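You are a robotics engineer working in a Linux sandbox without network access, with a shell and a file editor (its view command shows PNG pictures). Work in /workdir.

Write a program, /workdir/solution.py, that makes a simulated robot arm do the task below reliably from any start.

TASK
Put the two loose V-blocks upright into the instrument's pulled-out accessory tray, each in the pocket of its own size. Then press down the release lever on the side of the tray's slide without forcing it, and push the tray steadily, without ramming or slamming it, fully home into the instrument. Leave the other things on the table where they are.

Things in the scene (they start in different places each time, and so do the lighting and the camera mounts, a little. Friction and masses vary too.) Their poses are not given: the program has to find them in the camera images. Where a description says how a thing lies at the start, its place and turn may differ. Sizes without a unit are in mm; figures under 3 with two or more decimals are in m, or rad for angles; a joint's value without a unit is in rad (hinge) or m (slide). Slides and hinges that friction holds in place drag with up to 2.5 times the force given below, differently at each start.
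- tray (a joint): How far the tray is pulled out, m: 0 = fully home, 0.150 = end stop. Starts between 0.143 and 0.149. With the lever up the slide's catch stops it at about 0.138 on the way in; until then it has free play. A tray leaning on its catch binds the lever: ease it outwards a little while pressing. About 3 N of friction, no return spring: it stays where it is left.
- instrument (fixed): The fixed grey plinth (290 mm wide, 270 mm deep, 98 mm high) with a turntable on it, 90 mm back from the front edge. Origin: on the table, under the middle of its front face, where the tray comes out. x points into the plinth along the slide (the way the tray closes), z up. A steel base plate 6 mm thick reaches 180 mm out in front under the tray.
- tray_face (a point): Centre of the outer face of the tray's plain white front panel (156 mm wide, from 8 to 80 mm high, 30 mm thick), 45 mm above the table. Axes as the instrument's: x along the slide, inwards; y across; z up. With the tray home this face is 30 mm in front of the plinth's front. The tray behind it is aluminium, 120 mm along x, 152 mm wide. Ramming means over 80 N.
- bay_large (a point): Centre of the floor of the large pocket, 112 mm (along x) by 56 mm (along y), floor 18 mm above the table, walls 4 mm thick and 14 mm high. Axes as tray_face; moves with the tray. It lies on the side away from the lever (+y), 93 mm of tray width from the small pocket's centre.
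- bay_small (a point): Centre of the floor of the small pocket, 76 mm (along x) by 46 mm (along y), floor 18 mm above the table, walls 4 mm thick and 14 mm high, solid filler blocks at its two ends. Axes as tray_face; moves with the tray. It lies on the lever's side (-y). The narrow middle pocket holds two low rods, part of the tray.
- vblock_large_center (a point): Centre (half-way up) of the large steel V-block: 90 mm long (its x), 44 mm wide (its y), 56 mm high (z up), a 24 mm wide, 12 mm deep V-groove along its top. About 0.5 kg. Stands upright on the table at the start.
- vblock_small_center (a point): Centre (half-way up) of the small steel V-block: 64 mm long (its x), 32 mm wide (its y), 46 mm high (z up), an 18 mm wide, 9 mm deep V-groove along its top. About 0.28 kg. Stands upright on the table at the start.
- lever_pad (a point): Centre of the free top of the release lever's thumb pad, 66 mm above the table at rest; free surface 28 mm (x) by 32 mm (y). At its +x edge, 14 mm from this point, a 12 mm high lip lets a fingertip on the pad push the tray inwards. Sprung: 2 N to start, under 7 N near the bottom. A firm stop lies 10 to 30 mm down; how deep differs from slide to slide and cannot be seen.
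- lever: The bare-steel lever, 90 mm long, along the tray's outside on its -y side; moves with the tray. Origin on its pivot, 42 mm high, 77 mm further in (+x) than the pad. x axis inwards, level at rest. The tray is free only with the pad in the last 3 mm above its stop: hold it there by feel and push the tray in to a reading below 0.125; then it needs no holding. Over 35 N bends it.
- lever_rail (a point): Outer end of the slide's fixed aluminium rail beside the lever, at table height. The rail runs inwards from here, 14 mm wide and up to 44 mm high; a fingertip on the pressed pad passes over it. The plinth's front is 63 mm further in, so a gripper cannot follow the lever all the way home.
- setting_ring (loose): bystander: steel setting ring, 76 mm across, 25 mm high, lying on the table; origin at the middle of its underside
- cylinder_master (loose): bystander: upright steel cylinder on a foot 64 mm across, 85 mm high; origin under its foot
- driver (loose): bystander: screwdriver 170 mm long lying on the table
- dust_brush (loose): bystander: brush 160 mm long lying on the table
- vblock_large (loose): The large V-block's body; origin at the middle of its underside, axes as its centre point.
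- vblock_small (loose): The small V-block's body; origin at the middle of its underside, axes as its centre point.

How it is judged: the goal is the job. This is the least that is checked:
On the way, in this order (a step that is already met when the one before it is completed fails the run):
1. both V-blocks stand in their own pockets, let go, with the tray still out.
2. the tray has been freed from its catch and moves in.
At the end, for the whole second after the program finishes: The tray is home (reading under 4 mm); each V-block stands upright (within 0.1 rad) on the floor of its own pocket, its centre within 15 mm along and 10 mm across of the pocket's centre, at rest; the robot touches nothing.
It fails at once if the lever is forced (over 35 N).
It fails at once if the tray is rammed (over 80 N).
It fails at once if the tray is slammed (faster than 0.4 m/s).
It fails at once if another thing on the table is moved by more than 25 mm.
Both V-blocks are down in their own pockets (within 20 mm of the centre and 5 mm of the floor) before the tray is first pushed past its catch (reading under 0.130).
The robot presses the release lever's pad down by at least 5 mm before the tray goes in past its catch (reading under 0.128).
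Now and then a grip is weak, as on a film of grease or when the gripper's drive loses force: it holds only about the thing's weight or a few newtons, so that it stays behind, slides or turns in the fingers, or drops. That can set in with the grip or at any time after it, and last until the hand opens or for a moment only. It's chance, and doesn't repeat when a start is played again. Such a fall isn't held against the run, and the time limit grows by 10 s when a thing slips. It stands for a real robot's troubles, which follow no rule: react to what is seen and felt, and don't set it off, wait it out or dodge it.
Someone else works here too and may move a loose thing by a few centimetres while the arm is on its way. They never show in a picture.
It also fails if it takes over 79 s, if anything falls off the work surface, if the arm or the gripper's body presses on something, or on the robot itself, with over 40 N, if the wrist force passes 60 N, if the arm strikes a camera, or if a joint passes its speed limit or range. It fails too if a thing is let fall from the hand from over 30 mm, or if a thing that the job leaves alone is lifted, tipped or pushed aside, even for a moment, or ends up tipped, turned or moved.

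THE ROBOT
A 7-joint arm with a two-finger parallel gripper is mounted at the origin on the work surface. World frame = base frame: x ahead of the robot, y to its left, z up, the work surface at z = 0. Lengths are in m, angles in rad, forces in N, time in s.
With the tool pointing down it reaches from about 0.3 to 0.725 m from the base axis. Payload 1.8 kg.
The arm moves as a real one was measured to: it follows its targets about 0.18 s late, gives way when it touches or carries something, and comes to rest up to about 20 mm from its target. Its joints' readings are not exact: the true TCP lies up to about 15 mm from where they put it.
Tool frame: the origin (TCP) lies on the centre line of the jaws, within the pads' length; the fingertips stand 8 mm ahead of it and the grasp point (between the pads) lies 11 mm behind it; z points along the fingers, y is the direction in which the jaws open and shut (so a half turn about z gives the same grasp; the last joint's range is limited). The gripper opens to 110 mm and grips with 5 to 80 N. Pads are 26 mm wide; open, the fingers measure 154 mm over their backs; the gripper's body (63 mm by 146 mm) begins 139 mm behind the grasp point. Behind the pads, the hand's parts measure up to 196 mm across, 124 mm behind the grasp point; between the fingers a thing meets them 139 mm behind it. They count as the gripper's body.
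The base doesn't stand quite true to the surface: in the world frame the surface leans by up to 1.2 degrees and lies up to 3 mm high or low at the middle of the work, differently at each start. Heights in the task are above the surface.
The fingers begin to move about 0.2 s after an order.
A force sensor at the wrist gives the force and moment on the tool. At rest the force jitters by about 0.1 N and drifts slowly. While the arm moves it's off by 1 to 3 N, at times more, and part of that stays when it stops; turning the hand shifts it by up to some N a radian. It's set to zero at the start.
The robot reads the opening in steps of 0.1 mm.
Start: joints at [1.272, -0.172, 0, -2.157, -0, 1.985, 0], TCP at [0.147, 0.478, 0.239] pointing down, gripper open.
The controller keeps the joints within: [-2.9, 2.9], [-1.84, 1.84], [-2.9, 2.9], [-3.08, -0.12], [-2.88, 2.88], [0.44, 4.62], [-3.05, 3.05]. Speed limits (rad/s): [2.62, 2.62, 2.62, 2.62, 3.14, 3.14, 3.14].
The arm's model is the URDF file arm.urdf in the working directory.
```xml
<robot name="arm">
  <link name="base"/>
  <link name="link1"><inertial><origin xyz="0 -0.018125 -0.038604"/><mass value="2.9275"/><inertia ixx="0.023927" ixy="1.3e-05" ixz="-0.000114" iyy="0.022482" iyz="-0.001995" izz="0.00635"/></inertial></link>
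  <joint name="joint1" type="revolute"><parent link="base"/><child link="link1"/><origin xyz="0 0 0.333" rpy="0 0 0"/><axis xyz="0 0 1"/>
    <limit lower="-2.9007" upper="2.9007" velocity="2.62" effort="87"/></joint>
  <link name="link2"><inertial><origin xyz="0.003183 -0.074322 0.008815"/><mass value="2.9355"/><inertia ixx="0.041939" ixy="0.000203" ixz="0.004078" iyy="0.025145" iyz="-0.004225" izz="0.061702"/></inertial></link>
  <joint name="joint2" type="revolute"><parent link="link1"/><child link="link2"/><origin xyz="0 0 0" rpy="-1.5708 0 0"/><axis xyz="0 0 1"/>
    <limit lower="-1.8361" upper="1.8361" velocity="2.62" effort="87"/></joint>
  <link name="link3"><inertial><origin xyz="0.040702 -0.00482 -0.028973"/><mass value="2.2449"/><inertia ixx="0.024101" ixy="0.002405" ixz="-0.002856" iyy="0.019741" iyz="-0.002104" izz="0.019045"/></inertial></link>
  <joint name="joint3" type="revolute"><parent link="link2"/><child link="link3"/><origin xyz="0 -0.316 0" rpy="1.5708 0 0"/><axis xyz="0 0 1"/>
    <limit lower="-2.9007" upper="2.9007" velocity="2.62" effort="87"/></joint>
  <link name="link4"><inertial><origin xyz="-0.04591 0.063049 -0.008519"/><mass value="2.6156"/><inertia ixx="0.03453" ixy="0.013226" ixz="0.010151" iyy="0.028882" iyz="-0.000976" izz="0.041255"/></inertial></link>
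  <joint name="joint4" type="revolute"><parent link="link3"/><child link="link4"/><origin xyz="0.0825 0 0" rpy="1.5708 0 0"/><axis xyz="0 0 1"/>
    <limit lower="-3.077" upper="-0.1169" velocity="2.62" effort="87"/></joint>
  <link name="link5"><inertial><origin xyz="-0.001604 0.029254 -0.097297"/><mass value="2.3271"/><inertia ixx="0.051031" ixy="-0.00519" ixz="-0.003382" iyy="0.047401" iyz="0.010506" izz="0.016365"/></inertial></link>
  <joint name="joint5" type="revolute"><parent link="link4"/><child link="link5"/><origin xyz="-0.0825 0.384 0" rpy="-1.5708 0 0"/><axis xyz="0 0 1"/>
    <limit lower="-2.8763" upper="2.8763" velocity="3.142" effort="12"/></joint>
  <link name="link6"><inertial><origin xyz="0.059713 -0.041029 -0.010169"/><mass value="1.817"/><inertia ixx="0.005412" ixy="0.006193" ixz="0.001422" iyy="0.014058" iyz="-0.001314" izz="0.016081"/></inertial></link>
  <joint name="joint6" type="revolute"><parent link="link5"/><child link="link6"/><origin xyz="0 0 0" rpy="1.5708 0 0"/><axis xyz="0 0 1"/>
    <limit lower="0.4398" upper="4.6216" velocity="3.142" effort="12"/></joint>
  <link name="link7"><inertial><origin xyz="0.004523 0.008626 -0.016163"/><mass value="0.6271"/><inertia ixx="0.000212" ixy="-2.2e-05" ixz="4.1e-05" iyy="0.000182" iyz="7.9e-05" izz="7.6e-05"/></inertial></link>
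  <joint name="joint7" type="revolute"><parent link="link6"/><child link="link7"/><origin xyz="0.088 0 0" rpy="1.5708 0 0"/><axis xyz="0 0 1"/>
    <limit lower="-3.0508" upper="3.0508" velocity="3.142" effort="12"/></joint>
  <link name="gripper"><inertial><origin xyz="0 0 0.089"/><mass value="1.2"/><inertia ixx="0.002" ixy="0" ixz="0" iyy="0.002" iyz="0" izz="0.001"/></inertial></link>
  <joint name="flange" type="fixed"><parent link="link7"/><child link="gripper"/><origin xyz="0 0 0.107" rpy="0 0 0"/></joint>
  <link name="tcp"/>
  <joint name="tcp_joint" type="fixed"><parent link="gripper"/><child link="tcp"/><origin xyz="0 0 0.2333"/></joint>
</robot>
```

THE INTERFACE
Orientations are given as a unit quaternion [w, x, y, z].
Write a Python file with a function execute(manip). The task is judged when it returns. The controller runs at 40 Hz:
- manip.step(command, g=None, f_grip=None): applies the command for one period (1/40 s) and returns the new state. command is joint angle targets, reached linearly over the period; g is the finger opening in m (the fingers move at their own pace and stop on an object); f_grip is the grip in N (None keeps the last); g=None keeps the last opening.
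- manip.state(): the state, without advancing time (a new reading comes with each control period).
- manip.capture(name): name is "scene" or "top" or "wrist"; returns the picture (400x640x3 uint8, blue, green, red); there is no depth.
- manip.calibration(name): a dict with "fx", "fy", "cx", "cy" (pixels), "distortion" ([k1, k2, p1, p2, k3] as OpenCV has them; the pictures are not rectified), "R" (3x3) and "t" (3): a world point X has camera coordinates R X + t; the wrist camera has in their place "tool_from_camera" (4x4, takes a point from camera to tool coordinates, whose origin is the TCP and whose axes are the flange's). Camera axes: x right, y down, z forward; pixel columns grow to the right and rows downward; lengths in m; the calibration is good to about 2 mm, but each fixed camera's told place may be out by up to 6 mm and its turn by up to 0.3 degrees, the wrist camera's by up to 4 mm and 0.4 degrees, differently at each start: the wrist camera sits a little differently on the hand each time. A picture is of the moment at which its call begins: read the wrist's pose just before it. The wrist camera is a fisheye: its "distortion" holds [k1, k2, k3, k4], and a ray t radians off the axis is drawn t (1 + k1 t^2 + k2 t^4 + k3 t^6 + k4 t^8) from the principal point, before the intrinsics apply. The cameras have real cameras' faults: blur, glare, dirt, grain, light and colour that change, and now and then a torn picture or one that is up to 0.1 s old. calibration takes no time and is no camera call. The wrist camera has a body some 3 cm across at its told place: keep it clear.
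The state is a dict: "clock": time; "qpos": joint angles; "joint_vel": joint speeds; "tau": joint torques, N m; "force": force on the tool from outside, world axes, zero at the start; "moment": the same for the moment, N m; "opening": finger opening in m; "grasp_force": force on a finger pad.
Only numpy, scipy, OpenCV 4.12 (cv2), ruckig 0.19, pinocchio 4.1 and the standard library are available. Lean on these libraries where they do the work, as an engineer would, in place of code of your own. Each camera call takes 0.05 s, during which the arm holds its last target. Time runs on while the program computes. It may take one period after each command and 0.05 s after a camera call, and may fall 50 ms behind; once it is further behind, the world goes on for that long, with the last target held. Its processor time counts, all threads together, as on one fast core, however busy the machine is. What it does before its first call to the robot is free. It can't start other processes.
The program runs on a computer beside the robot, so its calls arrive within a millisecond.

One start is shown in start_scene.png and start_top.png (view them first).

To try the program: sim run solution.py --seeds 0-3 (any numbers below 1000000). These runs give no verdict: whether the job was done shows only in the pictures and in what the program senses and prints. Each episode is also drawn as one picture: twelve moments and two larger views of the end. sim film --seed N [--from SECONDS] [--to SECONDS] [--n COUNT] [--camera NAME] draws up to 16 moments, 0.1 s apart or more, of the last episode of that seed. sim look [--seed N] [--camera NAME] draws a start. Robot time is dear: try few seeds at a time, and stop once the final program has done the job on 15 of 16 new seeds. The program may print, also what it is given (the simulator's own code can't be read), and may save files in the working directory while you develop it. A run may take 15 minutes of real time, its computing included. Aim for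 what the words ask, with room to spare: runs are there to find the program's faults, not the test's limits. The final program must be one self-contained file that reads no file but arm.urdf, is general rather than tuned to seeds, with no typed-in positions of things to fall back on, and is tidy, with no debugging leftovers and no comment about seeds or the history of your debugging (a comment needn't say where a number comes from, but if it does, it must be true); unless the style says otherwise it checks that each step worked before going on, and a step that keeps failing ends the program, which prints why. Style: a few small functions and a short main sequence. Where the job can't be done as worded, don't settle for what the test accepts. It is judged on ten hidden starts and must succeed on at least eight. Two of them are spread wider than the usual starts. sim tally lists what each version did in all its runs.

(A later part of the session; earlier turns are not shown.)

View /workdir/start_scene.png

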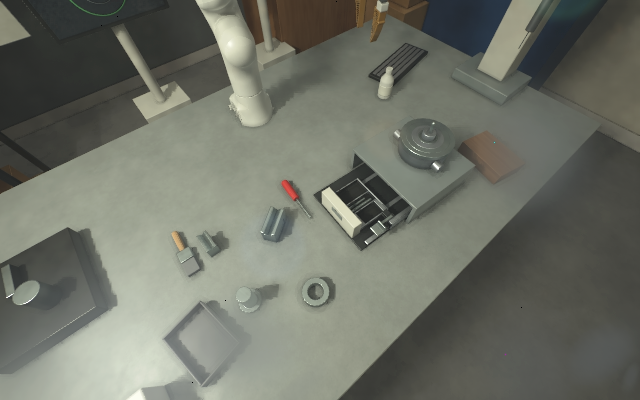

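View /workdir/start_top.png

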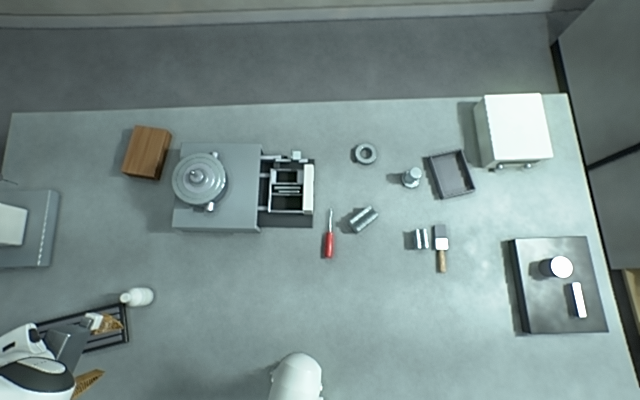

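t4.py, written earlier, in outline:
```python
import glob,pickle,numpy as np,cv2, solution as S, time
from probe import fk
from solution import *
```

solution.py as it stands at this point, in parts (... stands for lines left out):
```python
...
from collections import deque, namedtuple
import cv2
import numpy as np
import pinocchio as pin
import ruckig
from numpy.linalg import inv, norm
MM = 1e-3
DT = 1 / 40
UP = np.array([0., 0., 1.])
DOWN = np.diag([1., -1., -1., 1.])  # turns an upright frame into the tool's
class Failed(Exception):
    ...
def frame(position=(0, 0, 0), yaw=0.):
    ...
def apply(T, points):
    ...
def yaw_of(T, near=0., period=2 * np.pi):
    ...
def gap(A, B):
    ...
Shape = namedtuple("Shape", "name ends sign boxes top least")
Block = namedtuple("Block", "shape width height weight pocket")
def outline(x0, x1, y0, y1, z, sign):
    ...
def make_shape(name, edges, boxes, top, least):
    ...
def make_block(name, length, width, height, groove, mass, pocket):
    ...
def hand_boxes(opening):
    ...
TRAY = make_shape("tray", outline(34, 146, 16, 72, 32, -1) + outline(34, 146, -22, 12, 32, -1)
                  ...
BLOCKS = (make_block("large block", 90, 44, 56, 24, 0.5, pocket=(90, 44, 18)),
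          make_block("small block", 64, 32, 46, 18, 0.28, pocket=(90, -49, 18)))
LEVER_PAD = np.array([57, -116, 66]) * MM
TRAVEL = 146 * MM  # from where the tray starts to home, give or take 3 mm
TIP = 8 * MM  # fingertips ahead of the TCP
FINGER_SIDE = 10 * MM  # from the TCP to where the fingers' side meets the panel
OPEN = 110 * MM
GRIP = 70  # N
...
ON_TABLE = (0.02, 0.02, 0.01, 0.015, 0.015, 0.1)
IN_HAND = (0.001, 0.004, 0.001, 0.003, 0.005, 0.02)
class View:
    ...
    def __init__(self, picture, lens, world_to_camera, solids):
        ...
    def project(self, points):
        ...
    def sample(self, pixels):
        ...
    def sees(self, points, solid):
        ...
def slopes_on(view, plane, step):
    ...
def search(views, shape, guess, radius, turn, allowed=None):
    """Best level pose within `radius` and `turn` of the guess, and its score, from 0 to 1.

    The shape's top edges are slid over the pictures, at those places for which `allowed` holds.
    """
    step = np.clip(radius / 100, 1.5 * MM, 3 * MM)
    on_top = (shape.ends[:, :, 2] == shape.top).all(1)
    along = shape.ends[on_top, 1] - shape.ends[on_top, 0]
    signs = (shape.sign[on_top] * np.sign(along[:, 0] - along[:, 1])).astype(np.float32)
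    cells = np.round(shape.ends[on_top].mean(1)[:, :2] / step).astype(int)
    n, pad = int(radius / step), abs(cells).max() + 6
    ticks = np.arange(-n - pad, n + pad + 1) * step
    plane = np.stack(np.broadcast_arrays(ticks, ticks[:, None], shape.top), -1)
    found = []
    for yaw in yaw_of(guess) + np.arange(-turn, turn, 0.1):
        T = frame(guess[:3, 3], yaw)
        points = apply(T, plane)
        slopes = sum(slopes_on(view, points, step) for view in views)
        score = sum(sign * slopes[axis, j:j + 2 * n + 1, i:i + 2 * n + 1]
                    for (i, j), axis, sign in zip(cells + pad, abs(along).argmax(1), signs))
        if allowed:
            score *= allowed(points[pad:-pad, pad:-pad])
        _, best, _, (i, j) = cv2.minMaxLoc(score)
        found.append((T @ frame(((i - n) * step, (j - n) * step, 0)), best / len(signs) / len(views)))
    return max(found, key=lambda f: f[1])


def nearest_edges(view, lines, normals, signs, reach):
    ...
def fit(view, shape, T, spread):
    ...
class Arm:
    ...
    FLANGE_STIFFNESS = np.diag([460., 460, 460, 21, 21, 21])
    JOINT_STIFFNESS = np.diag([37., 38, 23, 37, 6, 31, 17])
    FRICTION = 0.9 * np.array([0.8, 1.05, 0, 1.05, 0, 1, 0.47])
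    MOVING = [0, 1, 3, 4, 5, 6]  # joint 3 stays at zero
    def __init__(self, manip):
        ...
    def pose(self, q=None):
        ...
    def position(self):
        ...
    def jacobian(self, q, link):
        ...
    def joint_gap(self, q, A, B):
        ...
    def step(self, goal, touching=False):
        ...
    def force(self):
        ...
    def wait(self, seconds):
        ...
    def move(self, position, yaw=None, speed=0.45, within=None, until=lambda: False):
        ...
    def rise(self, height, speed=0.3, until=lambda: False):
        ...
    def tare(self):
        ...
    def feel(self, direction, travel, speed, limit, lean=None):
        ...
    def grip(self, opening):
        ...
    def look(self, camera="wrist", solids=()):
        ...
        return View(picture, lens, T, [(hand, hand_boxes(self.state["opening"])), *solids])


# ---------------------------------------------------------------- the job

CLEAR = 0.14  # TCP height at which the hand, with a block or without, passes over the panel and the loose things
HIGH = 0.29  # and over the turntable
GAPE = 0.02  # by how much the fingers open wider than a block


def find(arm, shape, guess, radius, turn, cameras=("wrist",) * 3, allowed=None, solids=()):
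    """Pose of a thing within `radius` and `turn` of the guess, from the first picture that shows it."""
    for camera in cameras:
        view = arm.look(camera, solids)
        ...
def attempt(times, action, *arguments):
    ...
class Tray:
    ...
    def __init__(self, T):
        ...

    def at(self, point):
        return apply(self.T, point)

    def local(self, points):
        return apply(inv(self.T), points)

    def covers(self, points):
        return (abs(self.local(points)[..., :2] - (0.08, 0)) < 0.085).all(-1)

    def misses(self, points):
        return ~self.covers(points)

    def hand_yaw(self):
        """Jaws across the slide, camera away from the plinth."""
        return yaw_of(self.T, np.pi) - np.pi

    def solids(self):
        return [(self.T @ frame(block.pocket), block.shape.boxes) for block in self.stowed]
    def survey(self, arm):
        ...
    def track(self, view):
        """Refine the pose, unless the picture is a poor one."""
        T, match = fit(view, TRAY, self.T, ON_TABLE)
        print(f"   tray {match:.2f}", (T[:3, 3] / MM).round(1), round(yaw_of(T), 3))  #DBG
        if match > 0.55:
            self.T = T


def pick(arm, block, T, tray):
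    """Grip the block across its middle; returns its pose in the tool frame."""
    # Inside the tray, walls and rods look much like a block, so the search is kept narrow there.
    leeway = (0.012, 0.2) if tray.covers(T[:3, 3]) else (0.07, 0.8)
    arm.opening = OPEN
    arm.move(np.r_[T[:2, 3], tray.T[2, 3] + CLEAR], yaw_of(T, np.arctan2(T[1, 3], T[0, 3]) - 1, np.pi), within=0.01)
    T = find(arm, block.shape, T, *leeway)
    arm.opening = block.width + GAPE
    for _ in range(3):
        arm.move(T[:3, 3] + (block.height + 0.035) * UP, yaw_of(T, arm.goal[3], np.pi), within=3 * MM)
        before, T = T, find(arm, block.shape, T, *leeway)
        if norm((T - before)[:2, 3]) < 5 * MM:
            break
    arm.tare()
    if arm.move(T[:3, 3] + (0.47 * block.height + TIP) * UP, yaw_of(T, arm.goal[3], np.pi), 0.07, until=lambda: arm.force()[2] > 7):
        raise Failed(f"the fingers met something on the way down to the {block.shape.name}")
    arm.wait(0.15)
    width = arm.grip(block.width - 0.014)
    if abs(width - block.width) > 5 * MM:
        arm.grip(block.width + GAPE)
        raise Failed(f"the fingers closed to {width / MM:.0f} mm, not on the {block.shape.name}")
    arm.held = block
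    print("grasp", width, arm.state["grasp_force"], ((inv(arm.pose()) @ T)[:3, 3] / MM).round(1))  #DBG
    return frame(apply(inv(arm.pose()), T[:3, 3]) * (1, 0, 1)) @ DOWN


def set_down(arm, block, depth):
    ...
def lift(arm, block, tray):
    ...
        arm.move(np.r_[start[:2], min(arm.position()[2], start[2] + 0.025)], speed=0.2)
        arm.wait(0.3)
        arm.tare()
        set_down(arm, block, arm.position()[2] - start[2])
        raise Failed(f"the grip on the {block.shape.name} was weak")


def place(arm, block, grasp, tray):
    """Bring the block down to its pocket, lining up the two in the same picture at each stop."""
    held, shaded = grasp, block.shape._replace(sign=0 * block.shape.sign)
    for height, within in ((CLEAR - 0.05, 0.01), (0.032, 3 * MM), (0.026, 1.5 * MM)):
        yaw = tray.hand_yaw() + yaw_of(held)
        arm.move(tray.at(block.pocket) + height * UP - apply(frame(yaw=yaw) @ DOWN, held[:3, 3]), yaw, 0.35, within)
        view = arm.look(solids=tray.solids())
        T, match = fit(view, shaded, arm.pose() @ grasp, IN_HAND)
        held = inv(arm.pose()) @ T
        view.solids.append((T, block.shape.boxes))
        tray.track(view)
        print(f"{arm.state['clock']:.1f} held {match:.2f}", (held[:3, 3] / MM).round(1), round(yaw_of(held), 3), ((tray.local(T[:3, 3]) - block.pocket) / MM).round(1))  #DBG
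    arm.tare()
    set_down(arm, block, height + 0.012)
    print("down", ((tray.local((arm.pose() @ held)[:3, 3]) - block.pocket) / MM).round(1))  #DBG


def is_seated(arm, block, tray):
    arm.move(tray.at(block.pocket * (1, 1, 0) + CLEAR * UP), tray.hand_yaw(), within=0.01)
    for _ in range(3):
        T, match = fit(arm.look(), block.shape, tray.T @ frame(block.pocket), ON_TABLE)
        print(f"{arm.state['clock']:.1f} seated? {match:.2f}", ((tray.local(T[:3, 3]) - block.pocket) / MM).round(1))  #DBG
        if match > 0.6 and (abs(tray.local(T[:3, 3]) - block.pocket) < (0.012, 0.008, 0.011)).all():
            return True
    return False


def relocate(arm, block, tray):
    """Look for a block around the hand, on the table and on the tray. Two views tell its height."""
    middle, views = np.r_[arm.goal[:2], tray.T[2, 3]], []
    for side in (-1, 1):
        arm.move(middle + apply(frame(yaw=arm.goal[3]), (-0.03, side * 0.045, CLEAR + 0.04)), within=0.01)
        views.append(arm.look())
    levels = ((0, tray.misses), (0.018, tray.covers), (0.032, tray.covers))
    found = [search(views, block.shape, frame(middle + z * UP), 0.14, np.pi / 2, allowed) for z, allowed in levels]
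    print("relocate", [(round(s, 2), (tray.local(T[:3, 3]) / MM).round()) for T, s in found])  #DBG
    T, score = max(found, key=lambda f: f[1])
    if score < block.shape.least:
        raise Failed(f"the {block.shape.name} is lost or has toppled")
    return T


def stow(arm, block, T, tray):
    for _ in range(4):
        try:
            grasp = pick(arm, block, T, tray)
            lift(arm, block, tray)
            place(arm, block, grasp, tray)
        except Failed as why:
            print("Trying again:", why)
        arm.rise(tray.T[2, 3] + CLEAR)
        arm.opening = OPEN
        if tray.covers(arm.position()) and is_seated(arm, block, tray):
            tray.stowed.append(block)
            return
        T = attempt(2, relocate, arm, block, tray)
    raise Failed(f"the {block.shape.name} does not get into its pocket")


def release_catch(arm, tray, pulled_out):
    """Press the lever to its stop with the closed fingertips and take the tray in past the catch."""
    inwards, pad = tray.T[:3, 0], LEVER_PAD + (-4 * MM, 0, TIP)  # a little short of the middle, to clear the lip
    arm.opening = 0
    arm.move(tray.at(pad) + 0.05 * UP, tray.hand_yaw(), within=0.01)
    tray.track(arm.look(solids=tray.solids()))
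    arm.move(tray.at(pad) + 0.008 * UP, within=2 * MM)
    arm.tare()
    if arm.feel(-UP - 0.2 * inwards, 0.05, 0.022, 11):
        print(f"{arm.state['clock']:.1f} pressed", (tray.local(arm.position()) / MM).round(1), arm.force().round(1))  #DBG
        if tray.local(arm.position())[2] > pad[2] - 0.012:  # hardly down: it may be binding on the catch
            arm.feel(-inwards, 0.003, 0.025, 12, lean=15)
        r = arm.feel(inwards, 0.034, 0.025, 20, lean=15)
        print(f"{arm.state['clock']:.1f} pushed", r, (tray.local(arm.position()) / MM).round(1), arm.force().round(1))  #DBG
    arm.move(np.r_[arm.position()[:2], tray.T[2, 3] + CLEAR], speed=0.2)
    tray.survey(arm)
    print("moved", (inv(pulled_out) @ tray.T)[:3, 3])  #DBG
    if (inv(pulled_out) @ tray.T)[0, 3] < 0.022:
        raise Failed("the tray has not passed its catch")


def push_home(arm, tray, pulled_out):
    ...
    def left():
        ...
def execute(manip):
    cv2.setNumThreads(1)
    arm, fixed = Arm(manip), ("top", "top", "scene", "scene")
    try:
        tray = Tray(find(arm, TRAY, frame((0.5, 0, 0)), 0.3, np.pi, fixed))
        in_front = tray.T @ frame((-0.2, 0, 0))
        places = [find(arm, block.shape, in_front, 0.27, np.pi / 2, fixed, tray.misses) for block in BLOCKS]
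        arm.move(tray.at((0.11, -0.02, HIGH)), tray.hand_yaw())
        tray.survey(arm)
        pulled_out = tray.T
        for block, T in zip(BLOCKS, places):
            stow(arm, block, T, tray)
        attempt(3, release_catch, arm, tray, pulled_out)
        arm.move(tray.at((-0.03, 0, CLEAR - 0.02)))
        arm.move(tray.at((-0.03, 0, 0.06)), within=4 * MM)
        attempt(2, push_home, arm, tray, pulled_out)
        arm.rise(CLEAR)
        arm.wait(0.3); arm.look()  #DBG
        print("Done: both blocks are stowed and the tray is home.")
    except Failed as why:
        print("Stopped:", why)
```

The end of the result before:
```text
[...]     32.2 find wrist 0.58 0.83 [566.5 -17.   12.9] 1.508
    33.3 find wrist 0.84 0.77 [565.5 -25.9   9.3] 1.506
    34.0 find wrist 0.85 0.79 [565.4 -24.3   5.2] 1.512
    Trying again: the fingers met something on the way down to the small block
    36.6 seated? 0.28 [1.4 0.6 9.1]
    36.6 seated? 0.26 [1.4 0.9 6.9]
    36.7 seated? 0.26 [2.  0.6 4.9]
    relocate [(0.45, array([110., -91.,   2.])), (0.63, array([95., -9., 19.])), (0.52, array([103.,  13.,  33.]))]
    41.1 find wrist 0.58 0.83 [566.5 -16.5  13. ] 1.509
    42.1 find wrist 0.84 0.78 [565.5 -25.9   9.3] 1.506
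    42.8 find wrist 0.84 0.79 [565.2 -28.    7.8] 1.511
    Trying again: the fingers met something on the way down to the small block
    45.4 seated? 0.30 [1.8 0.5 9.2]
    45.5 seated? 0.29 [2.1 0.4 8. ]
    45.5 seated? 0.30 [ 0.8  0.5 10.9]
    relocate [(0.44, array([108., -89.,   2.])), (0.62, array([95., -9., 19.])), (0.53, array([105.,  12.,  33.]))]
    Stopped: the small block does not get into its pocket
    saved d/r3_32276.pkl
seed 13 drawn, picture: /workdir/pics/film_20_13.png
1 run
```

```bash
cd /workdir; python3 -c "
import pickle,glob,cv2,numpy as np
rows=[]
for k,t in ((0,32.55),(1,24.05),(2,11.75),(3,19.45)):
    o=pickle.load(open(glob.glob(f'd/r{k}_*')[0],'rb')); S=[s for s in o['shots'] if s[1]['clock']>t]; T=[S[0]]+[s for s in S if s[1]['clock']>t+.5][:3]
    rows.append(np.hstack([cv2.resize(cv2.convertScaleAbs(a,alpha=110/a.mean()),None,fx=1.7,fy=1.7,interpolation=cv2.INTER_CUBIC) for s in T for a in [s[2][70:310,180:460]]]))
cv2.imwrite('m.png',np.vstack(rows))"
```

View /workdir/m.png

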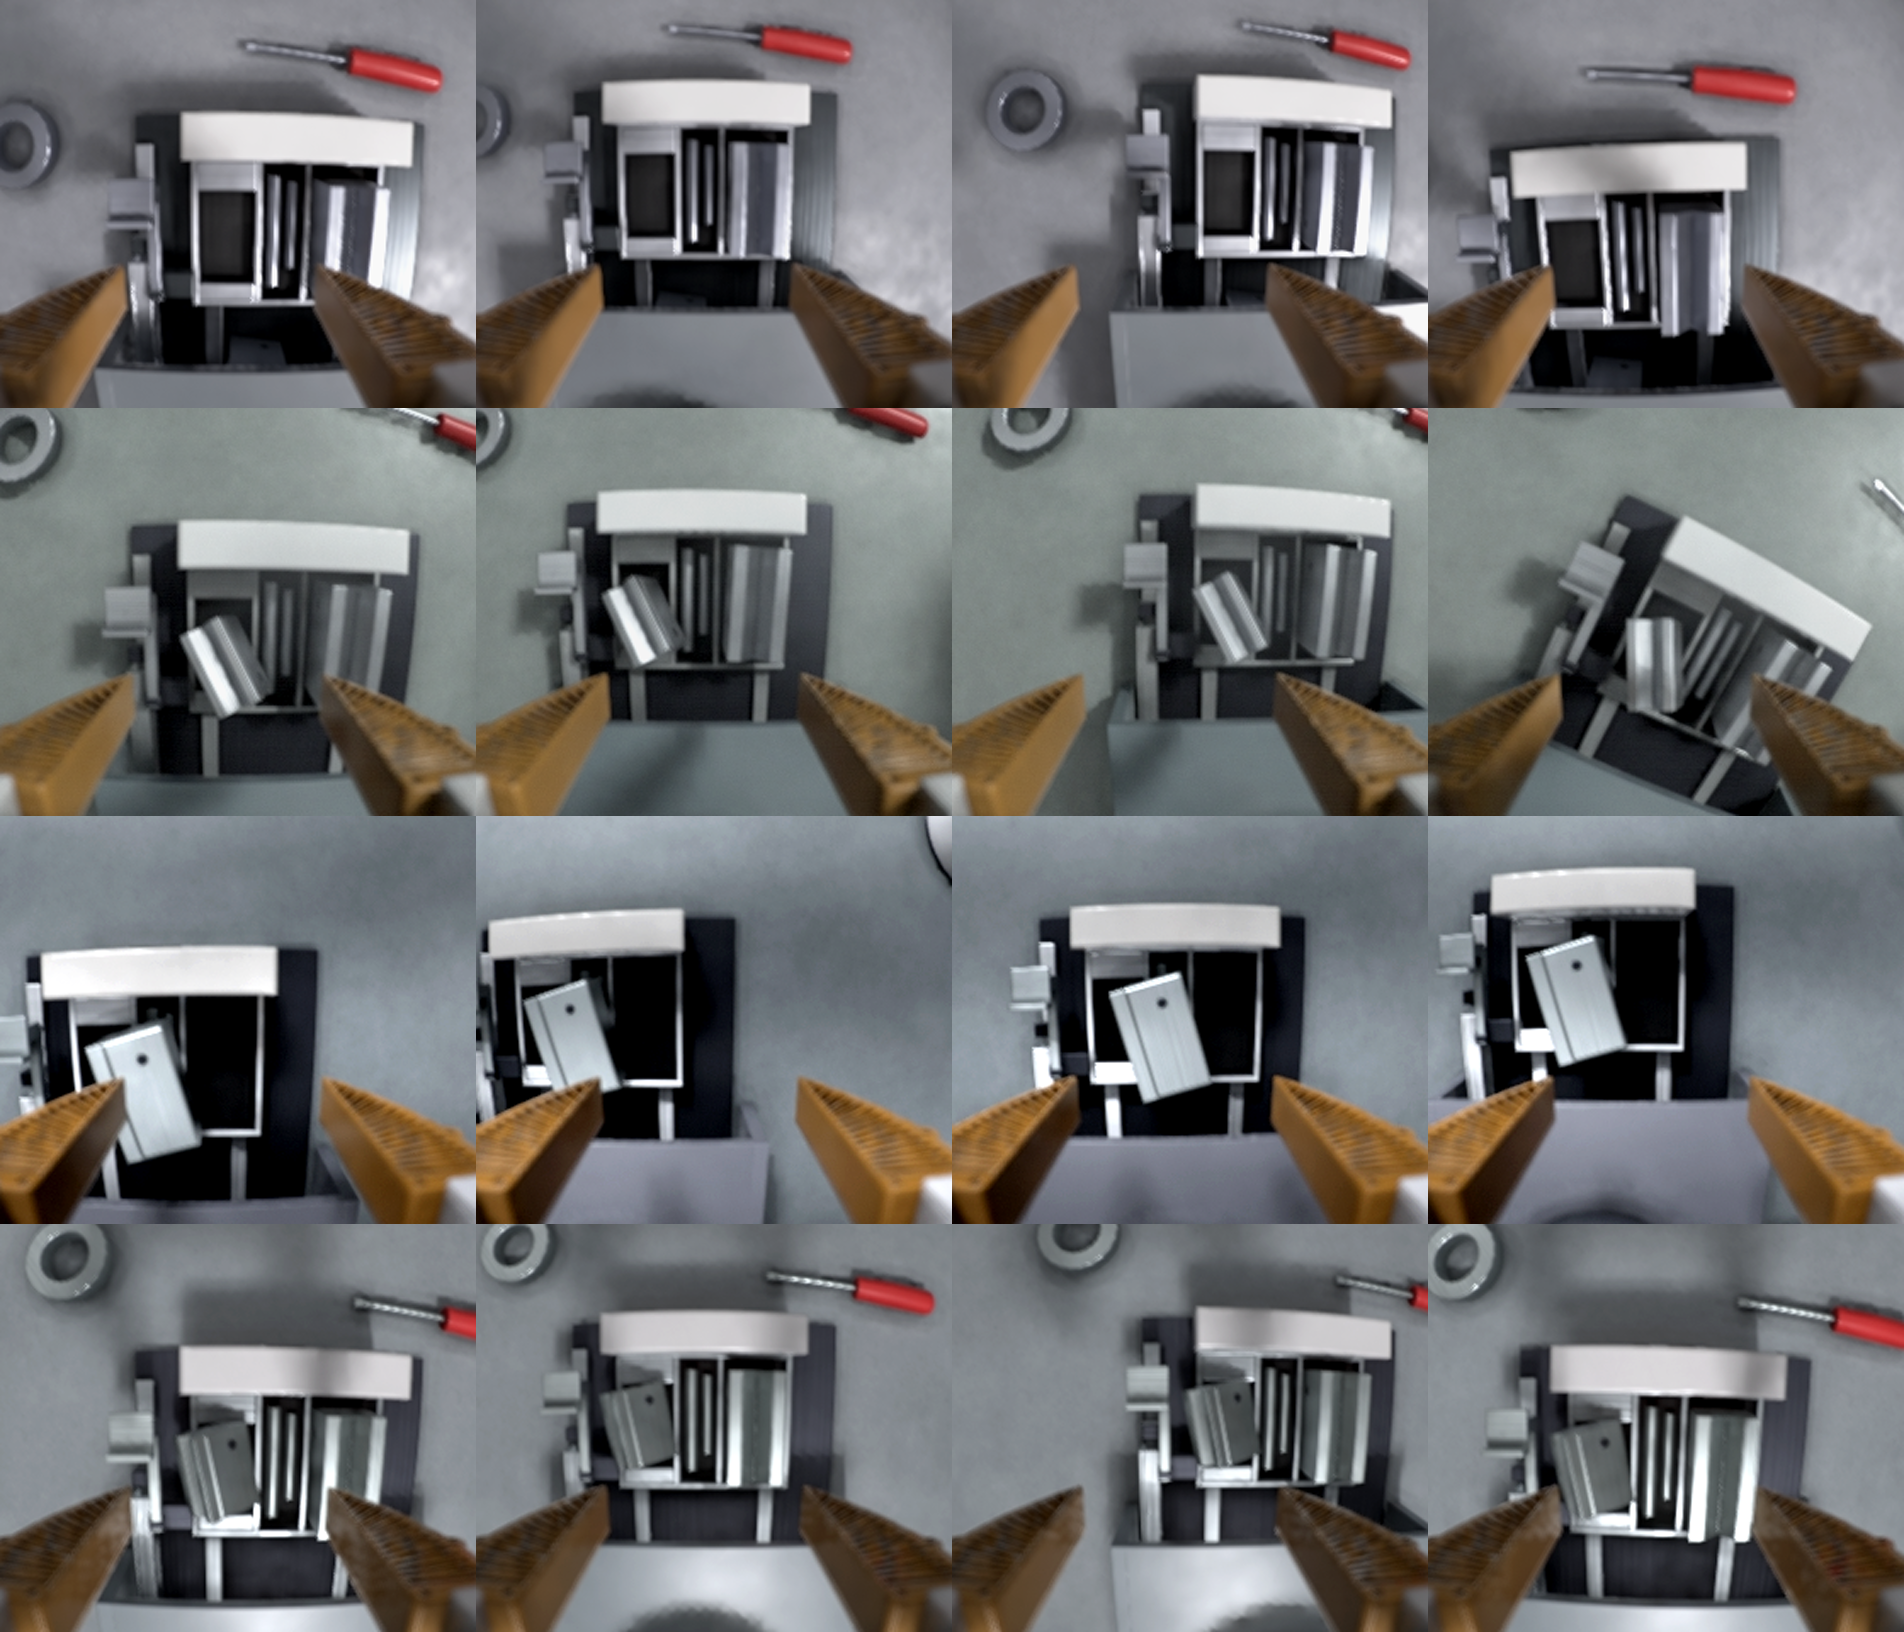

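```bash
cd /workdir; python3 - <<'E'
s=open('solution.py').read()
def rep(a,b):
    global s
    assert a in s,a
    s=s.replace(a,b)
def between(a,b,new):
    global s
    i=s.index(a); j=s.index(b,i); s=s[:i]+new+s[j:]
between("    def covers(","    def hand_yaw",'''    def is_clear(self, points):
        """Whether points lie in front of the tray, or beside it and its lever."""
        local = self.local(points)
        return (local[..., 0] < -0.005) | (abs(local[..., 1] + 0.025) > 0.11)

''')
rep('''        T, match = fit(view, TRAY, self.T, ON_TABLE)
''','''        T, match = fit(view, TRAY, search([view], TRAY, self.T, 0.012, 0)[0], ON_TABLE)
''')
rep("np.arange(-turn, turn, 0.1)","np.linspace(-turn, turn, round(turn / 0.05) + 1)")
rep("(0.012, 0.2) if tray.covers(T[:3, 3]) else (0.07, 0.8)","(0.07, 0.8) if tray.is_clear(T[:3, 3]) else (0.012, 0.2)")
between("def place(","def is_seated",'''def place(arm, block, grasp, tray):
    """Carry the block to its pocket, line the two up in the same picture, and set it down."""
    def go(height, within=None):
        yaw = tray.hand_yaw() + yaw_of(held)
        arm.move(tray.at(block.pocket) + height * UP - apply(frame(yaw=yaw) @ DOWN, held[:3, 3]), yaw, 0.35, within)

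    held = grasp
    shaded = block.shape._replace(sign=0 * block.shape.sign)  # under the hand the flats need not look bright
    go(CLEAR - block.pocket[2] - grasp[2, 3])
    go(0.04, within=4 * MM)
    for _ in range(4):
        view = arm.look(solids=tray.solids())
        T, match = fit(view, shaded, arm.pose() @ grasp, IN_HAND)
        held = inv(arm.pose()) @ T
        view.solids.append((T, block.shape.boxes))
        seen = tray.track(view)
        off = tray.local(T[:3, 3]) - block.pocket
        print(f"{arm.state['clock']:.1f} held {match:.2f}", (held[:3, 3] / MM).round(1), round(yaw_of(held), 3), (off / MM).round(1))  #DBG
        if seen and norm(off[:2]) < 2 * MM:
            break
        go(0.026, within=1.5 * MM)
    arm.tare()
    set_down(arm, block, off[2] + 0.012)
    print("down", ((tray.local((arm.pose() @ held)[:3, 3]) - block.pocket) / MM).round(1))  #DBG


''')
rep('''"""Refine the pose, unless the picture is a poor one."""''','''"""Refine the pose; False if the picture is too poor for that."""''')
rep('''            self.T = T

''','''            self.T = T
        return match > 0.55

''')
rep("(abs(tray.local(T[:3, 3]) - block.pocket) < (0.012, 0.008, 0.011)).all()","(abs(tray.local(T[:3, 3]) - block.pocket) < (0.014, 0.008, 0.012)).all()")
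between("def relocate(","def stow(",'''def spot(arm, block, tray):
    """Find a block on the table with the fixed cameras."""
    return find(arm, block.shape, tray.T @ frame((-0.22, 0, 0)), 0.3, np.pi / 2, FIXED, tray.is_clear)


def relocate(arm, block, tray):
    """Look around the hand for a lost block: on the table, else at its pocket. Two views tell its height."""
    def at_pocket(points):
        return (abs(tray.local(points) - block.pocket)[..., :2] < 0.03).all(-1)

    middle, views = np.r_[arm.goal[:2], tray.T[2, 3]], []
    for side in (-1, 1):
        arm.move(middle + apply(frame(yaw=arm.goal[3]), (-0.03, side * 0.045, CLEAR + 0.04)), within=0.01)
        views.append(arm.look())
    for heights, allowed in (((0,), tray.is_clear), ((block.pocket[2], TRAY.top), at_pocket)):
        found = [search(views, block.shape, frame(middle + z * UP), 0.14, np.pi / 2, allowed) for z in heights]
        T, score = max(found, key=lambda f: f[1])
        print("relocate", [(round(s, 2), (tray.local(T[:3, 3]) / MM).round()) for T, s in found])  #DBG
        if score > block.shape.least:
            return T
    return spot(arm, block, tray)


''')
rep("tray.covers(arm.position()) and is_seated","not tray.is_clear(arm.position()) and is_seated")
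rep("attempt(2, relocate, arm, block, tray)","relocate(arm, block, tray)")
between("    if arm.feel(-UP - 0.2","    arm.move(np.r_[arm.position()[:2], tray",'''    stopped = press()
    print(f"{arm.state['clock']:.1f} pressed", (tray.local(arm.position()) / MM).round(1), arm.force().round(1))  #DBG
    if stopped and tray.local(arm.position())[2] > pad[2] - 0.012:  # hardly down: it binds on the catch
        arm.feel(-inwards, 0.003, 0.025, 14, lean=12)
        stopped = press()
        print(f"{arm.state['clock']:.1f} eased", (tray.local(arm.position()) / MM).round(1), arm.force().round(1))  #DBG
    if stopped:
        arm.feel(inwards, 0.034, 0.025, 20, lean=15)
        print(f"{arm.state['clock']:.1f} pushed", (tray.local(arm.position()) / MM).round(1), arm.force().round(1))  #DBG
''')
rep('''past the catch."""
''','''past the catch."""
    def press():
        """Down and a little outwards, as the pad swings, which keeps the tray off its catch."""
        return arm.feel(-UP - 0.2 * inwards, 0.05, 0.022, 11)

''')
rep('''arm, fixed = Arm(manip), ("top", "top", "scene", "scene")''','arm = Arm(manip)')
between("        tray = Tray(find(","        arm.move(tray.at((0.11, -0.02, HIGH",'''        tray = Tray(find(arm, TRAY, frame((MID_REACH, 0, 0)), 0.3, np.pi, FIXED))
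        places = [spot(arm, block, tray) for block in BLOCKS]
''')
rep("GAPE = 0.02",'MID_REACH = 0.5\nFIXED = ("top", "scene") * 2  # cameras, in the order they are tried\nGAPE = 0.02')
open('solution.py','w').write(s)
E
cat > t5.py <<'E'
from t4 import *
rng=np.random.default_rng(0); E=[]
for f in sorted(glob.glob('d/r*'))+sorted(glob.glob('old/r*')):
    o=pickle.load(open(f,'rb'))
    for j,VT,sol,sh,T0,(T,m) in o['fits']:
        if o['shots'][j][0]=='wrist' and len(sh[-5 if len(sh)==5 else 1])==len(TRAY.ends) and o['shots'][j][1]['opening']<.05:
            v=view(o,j,sol[1:])
            for _ in range(3):
                G=T@frame((*rng.uniform(-.01,.01,2),0),rng.normal()*.008); U,m2=fit(v,TRAY,search([v],TRAY,G,.012,0)[0],ON_TABLE); E.append([*(inv(T)@U)[:3,3]*1e3,m2])
E=np.array(E); print(len(E),np.percentile(abs(E),[0,1,50,95,99,100],axis=0).round(2))
E
python3 t5.py
for s in $(seq 100 139); do sim look --seed $s --camera top >/dev/null; done
cat > t6.py <<'E'
from t4 import *
o=pickle.load(open(glob.glob('d/r0*')[0],'rb')); c=o['cal']['top']; ims=[]
for s in range(100,140):
    im=cv2.imread(f'pics/look_{s}.png'); v=View(im,c,pin.SE3(c['R'],c['t']).homogeneous,[])
    T,sc=search([v],TRAY,frame((.5,0,0)),.3,np.pi); T,m=fit(v,TRAY,T,ON_TABLE); tr=Tray(T); txt=f'{s} {sc:.2f} {m:.2f} {T[:2,3].round(2)} {np.degrees(yaw_of(T)):.0f}'; a=cv2.resize(im,None,fx=1.5,fy=1.5)
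    for b,col in zip(BLOCKS,((0,0,255),(0,255,0))):
        U,sc=search([v],b.shape,T@frame((-.22,0,0)),.3,np.pi/2,tr.is_clear); U,m=fit(v,b.shape,U,ON_TABLE)
        _,s2=search([v],b.shape,T@frame((-.22,0,0)),.3,np.pi/2,lambda P:tr.is_clear(P)&(norm((P-U[:3,3])[...,:2],axis=-1)>.05))
        txt+=f' | {sc:.2f} {m:.2f} next {s2:.2f} {tr.local(U[:3,3])[:2].round(2)}'
        cv2.circle(a,tuple((v.project(apply(U,[0,0,.04]))*1.5).astype(int).tolist()),(32 if b is BLOCKS[0] else 24),col,1)
    print(txt); ims.append(a[170:440,380:740])
cv2.imwrite('m.png',np.vstack([np.hstack(ims[i:i+5]) for i in range(0,40,5)]))
E
python3 t6.py
```

View /workdir/m.png

```text
174 [[ 0.    0.    0.    0.5 ]
 [ 0.    0.    0.02  0.63]
 [ 0.13  0.18  0.21  0.79]
 [ 1.51  0.77  1.29  0.84]
 [ 2.73  4.31  1.93  0.85]
 [13.97 13.75  2.01  0.85]]
[ WARN:0@0.221] global loadsave.cpp:275 findDecoder imread_('pics/look_100.png'): can't open/read file: check file path/integrity
Traceback (most recent call last):
  File "/workdir/t6.py", line 4, in <module>
    im=cv2.imread(f'pics/look_{s}.png'); v=View(im,c,pin.SE3(c['R'],c['t']).homogeneous,[])
                                           ~~~~^^^^^^^^^^^^^^^^^^^^^^^^^^^^^^^^^^^^^^^^^^^^
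  File "/workdir/solution.py", line 110, in __init__
    grey = cv2.cvtColor(picture, cv2.COLOR_BGR2GRAY).astype(np.float32)
           ~~~~~~~~~~~~^^^^^^^^^^^^^^^^^^^^^^^^^^^^^
cv2.error: OpenCV(4.12.0) /io/opencv/modules/imgproc/src/color.cpp:199: error: (-215:Assertion failed) !_src.empty() in function 'cvtColor'
```

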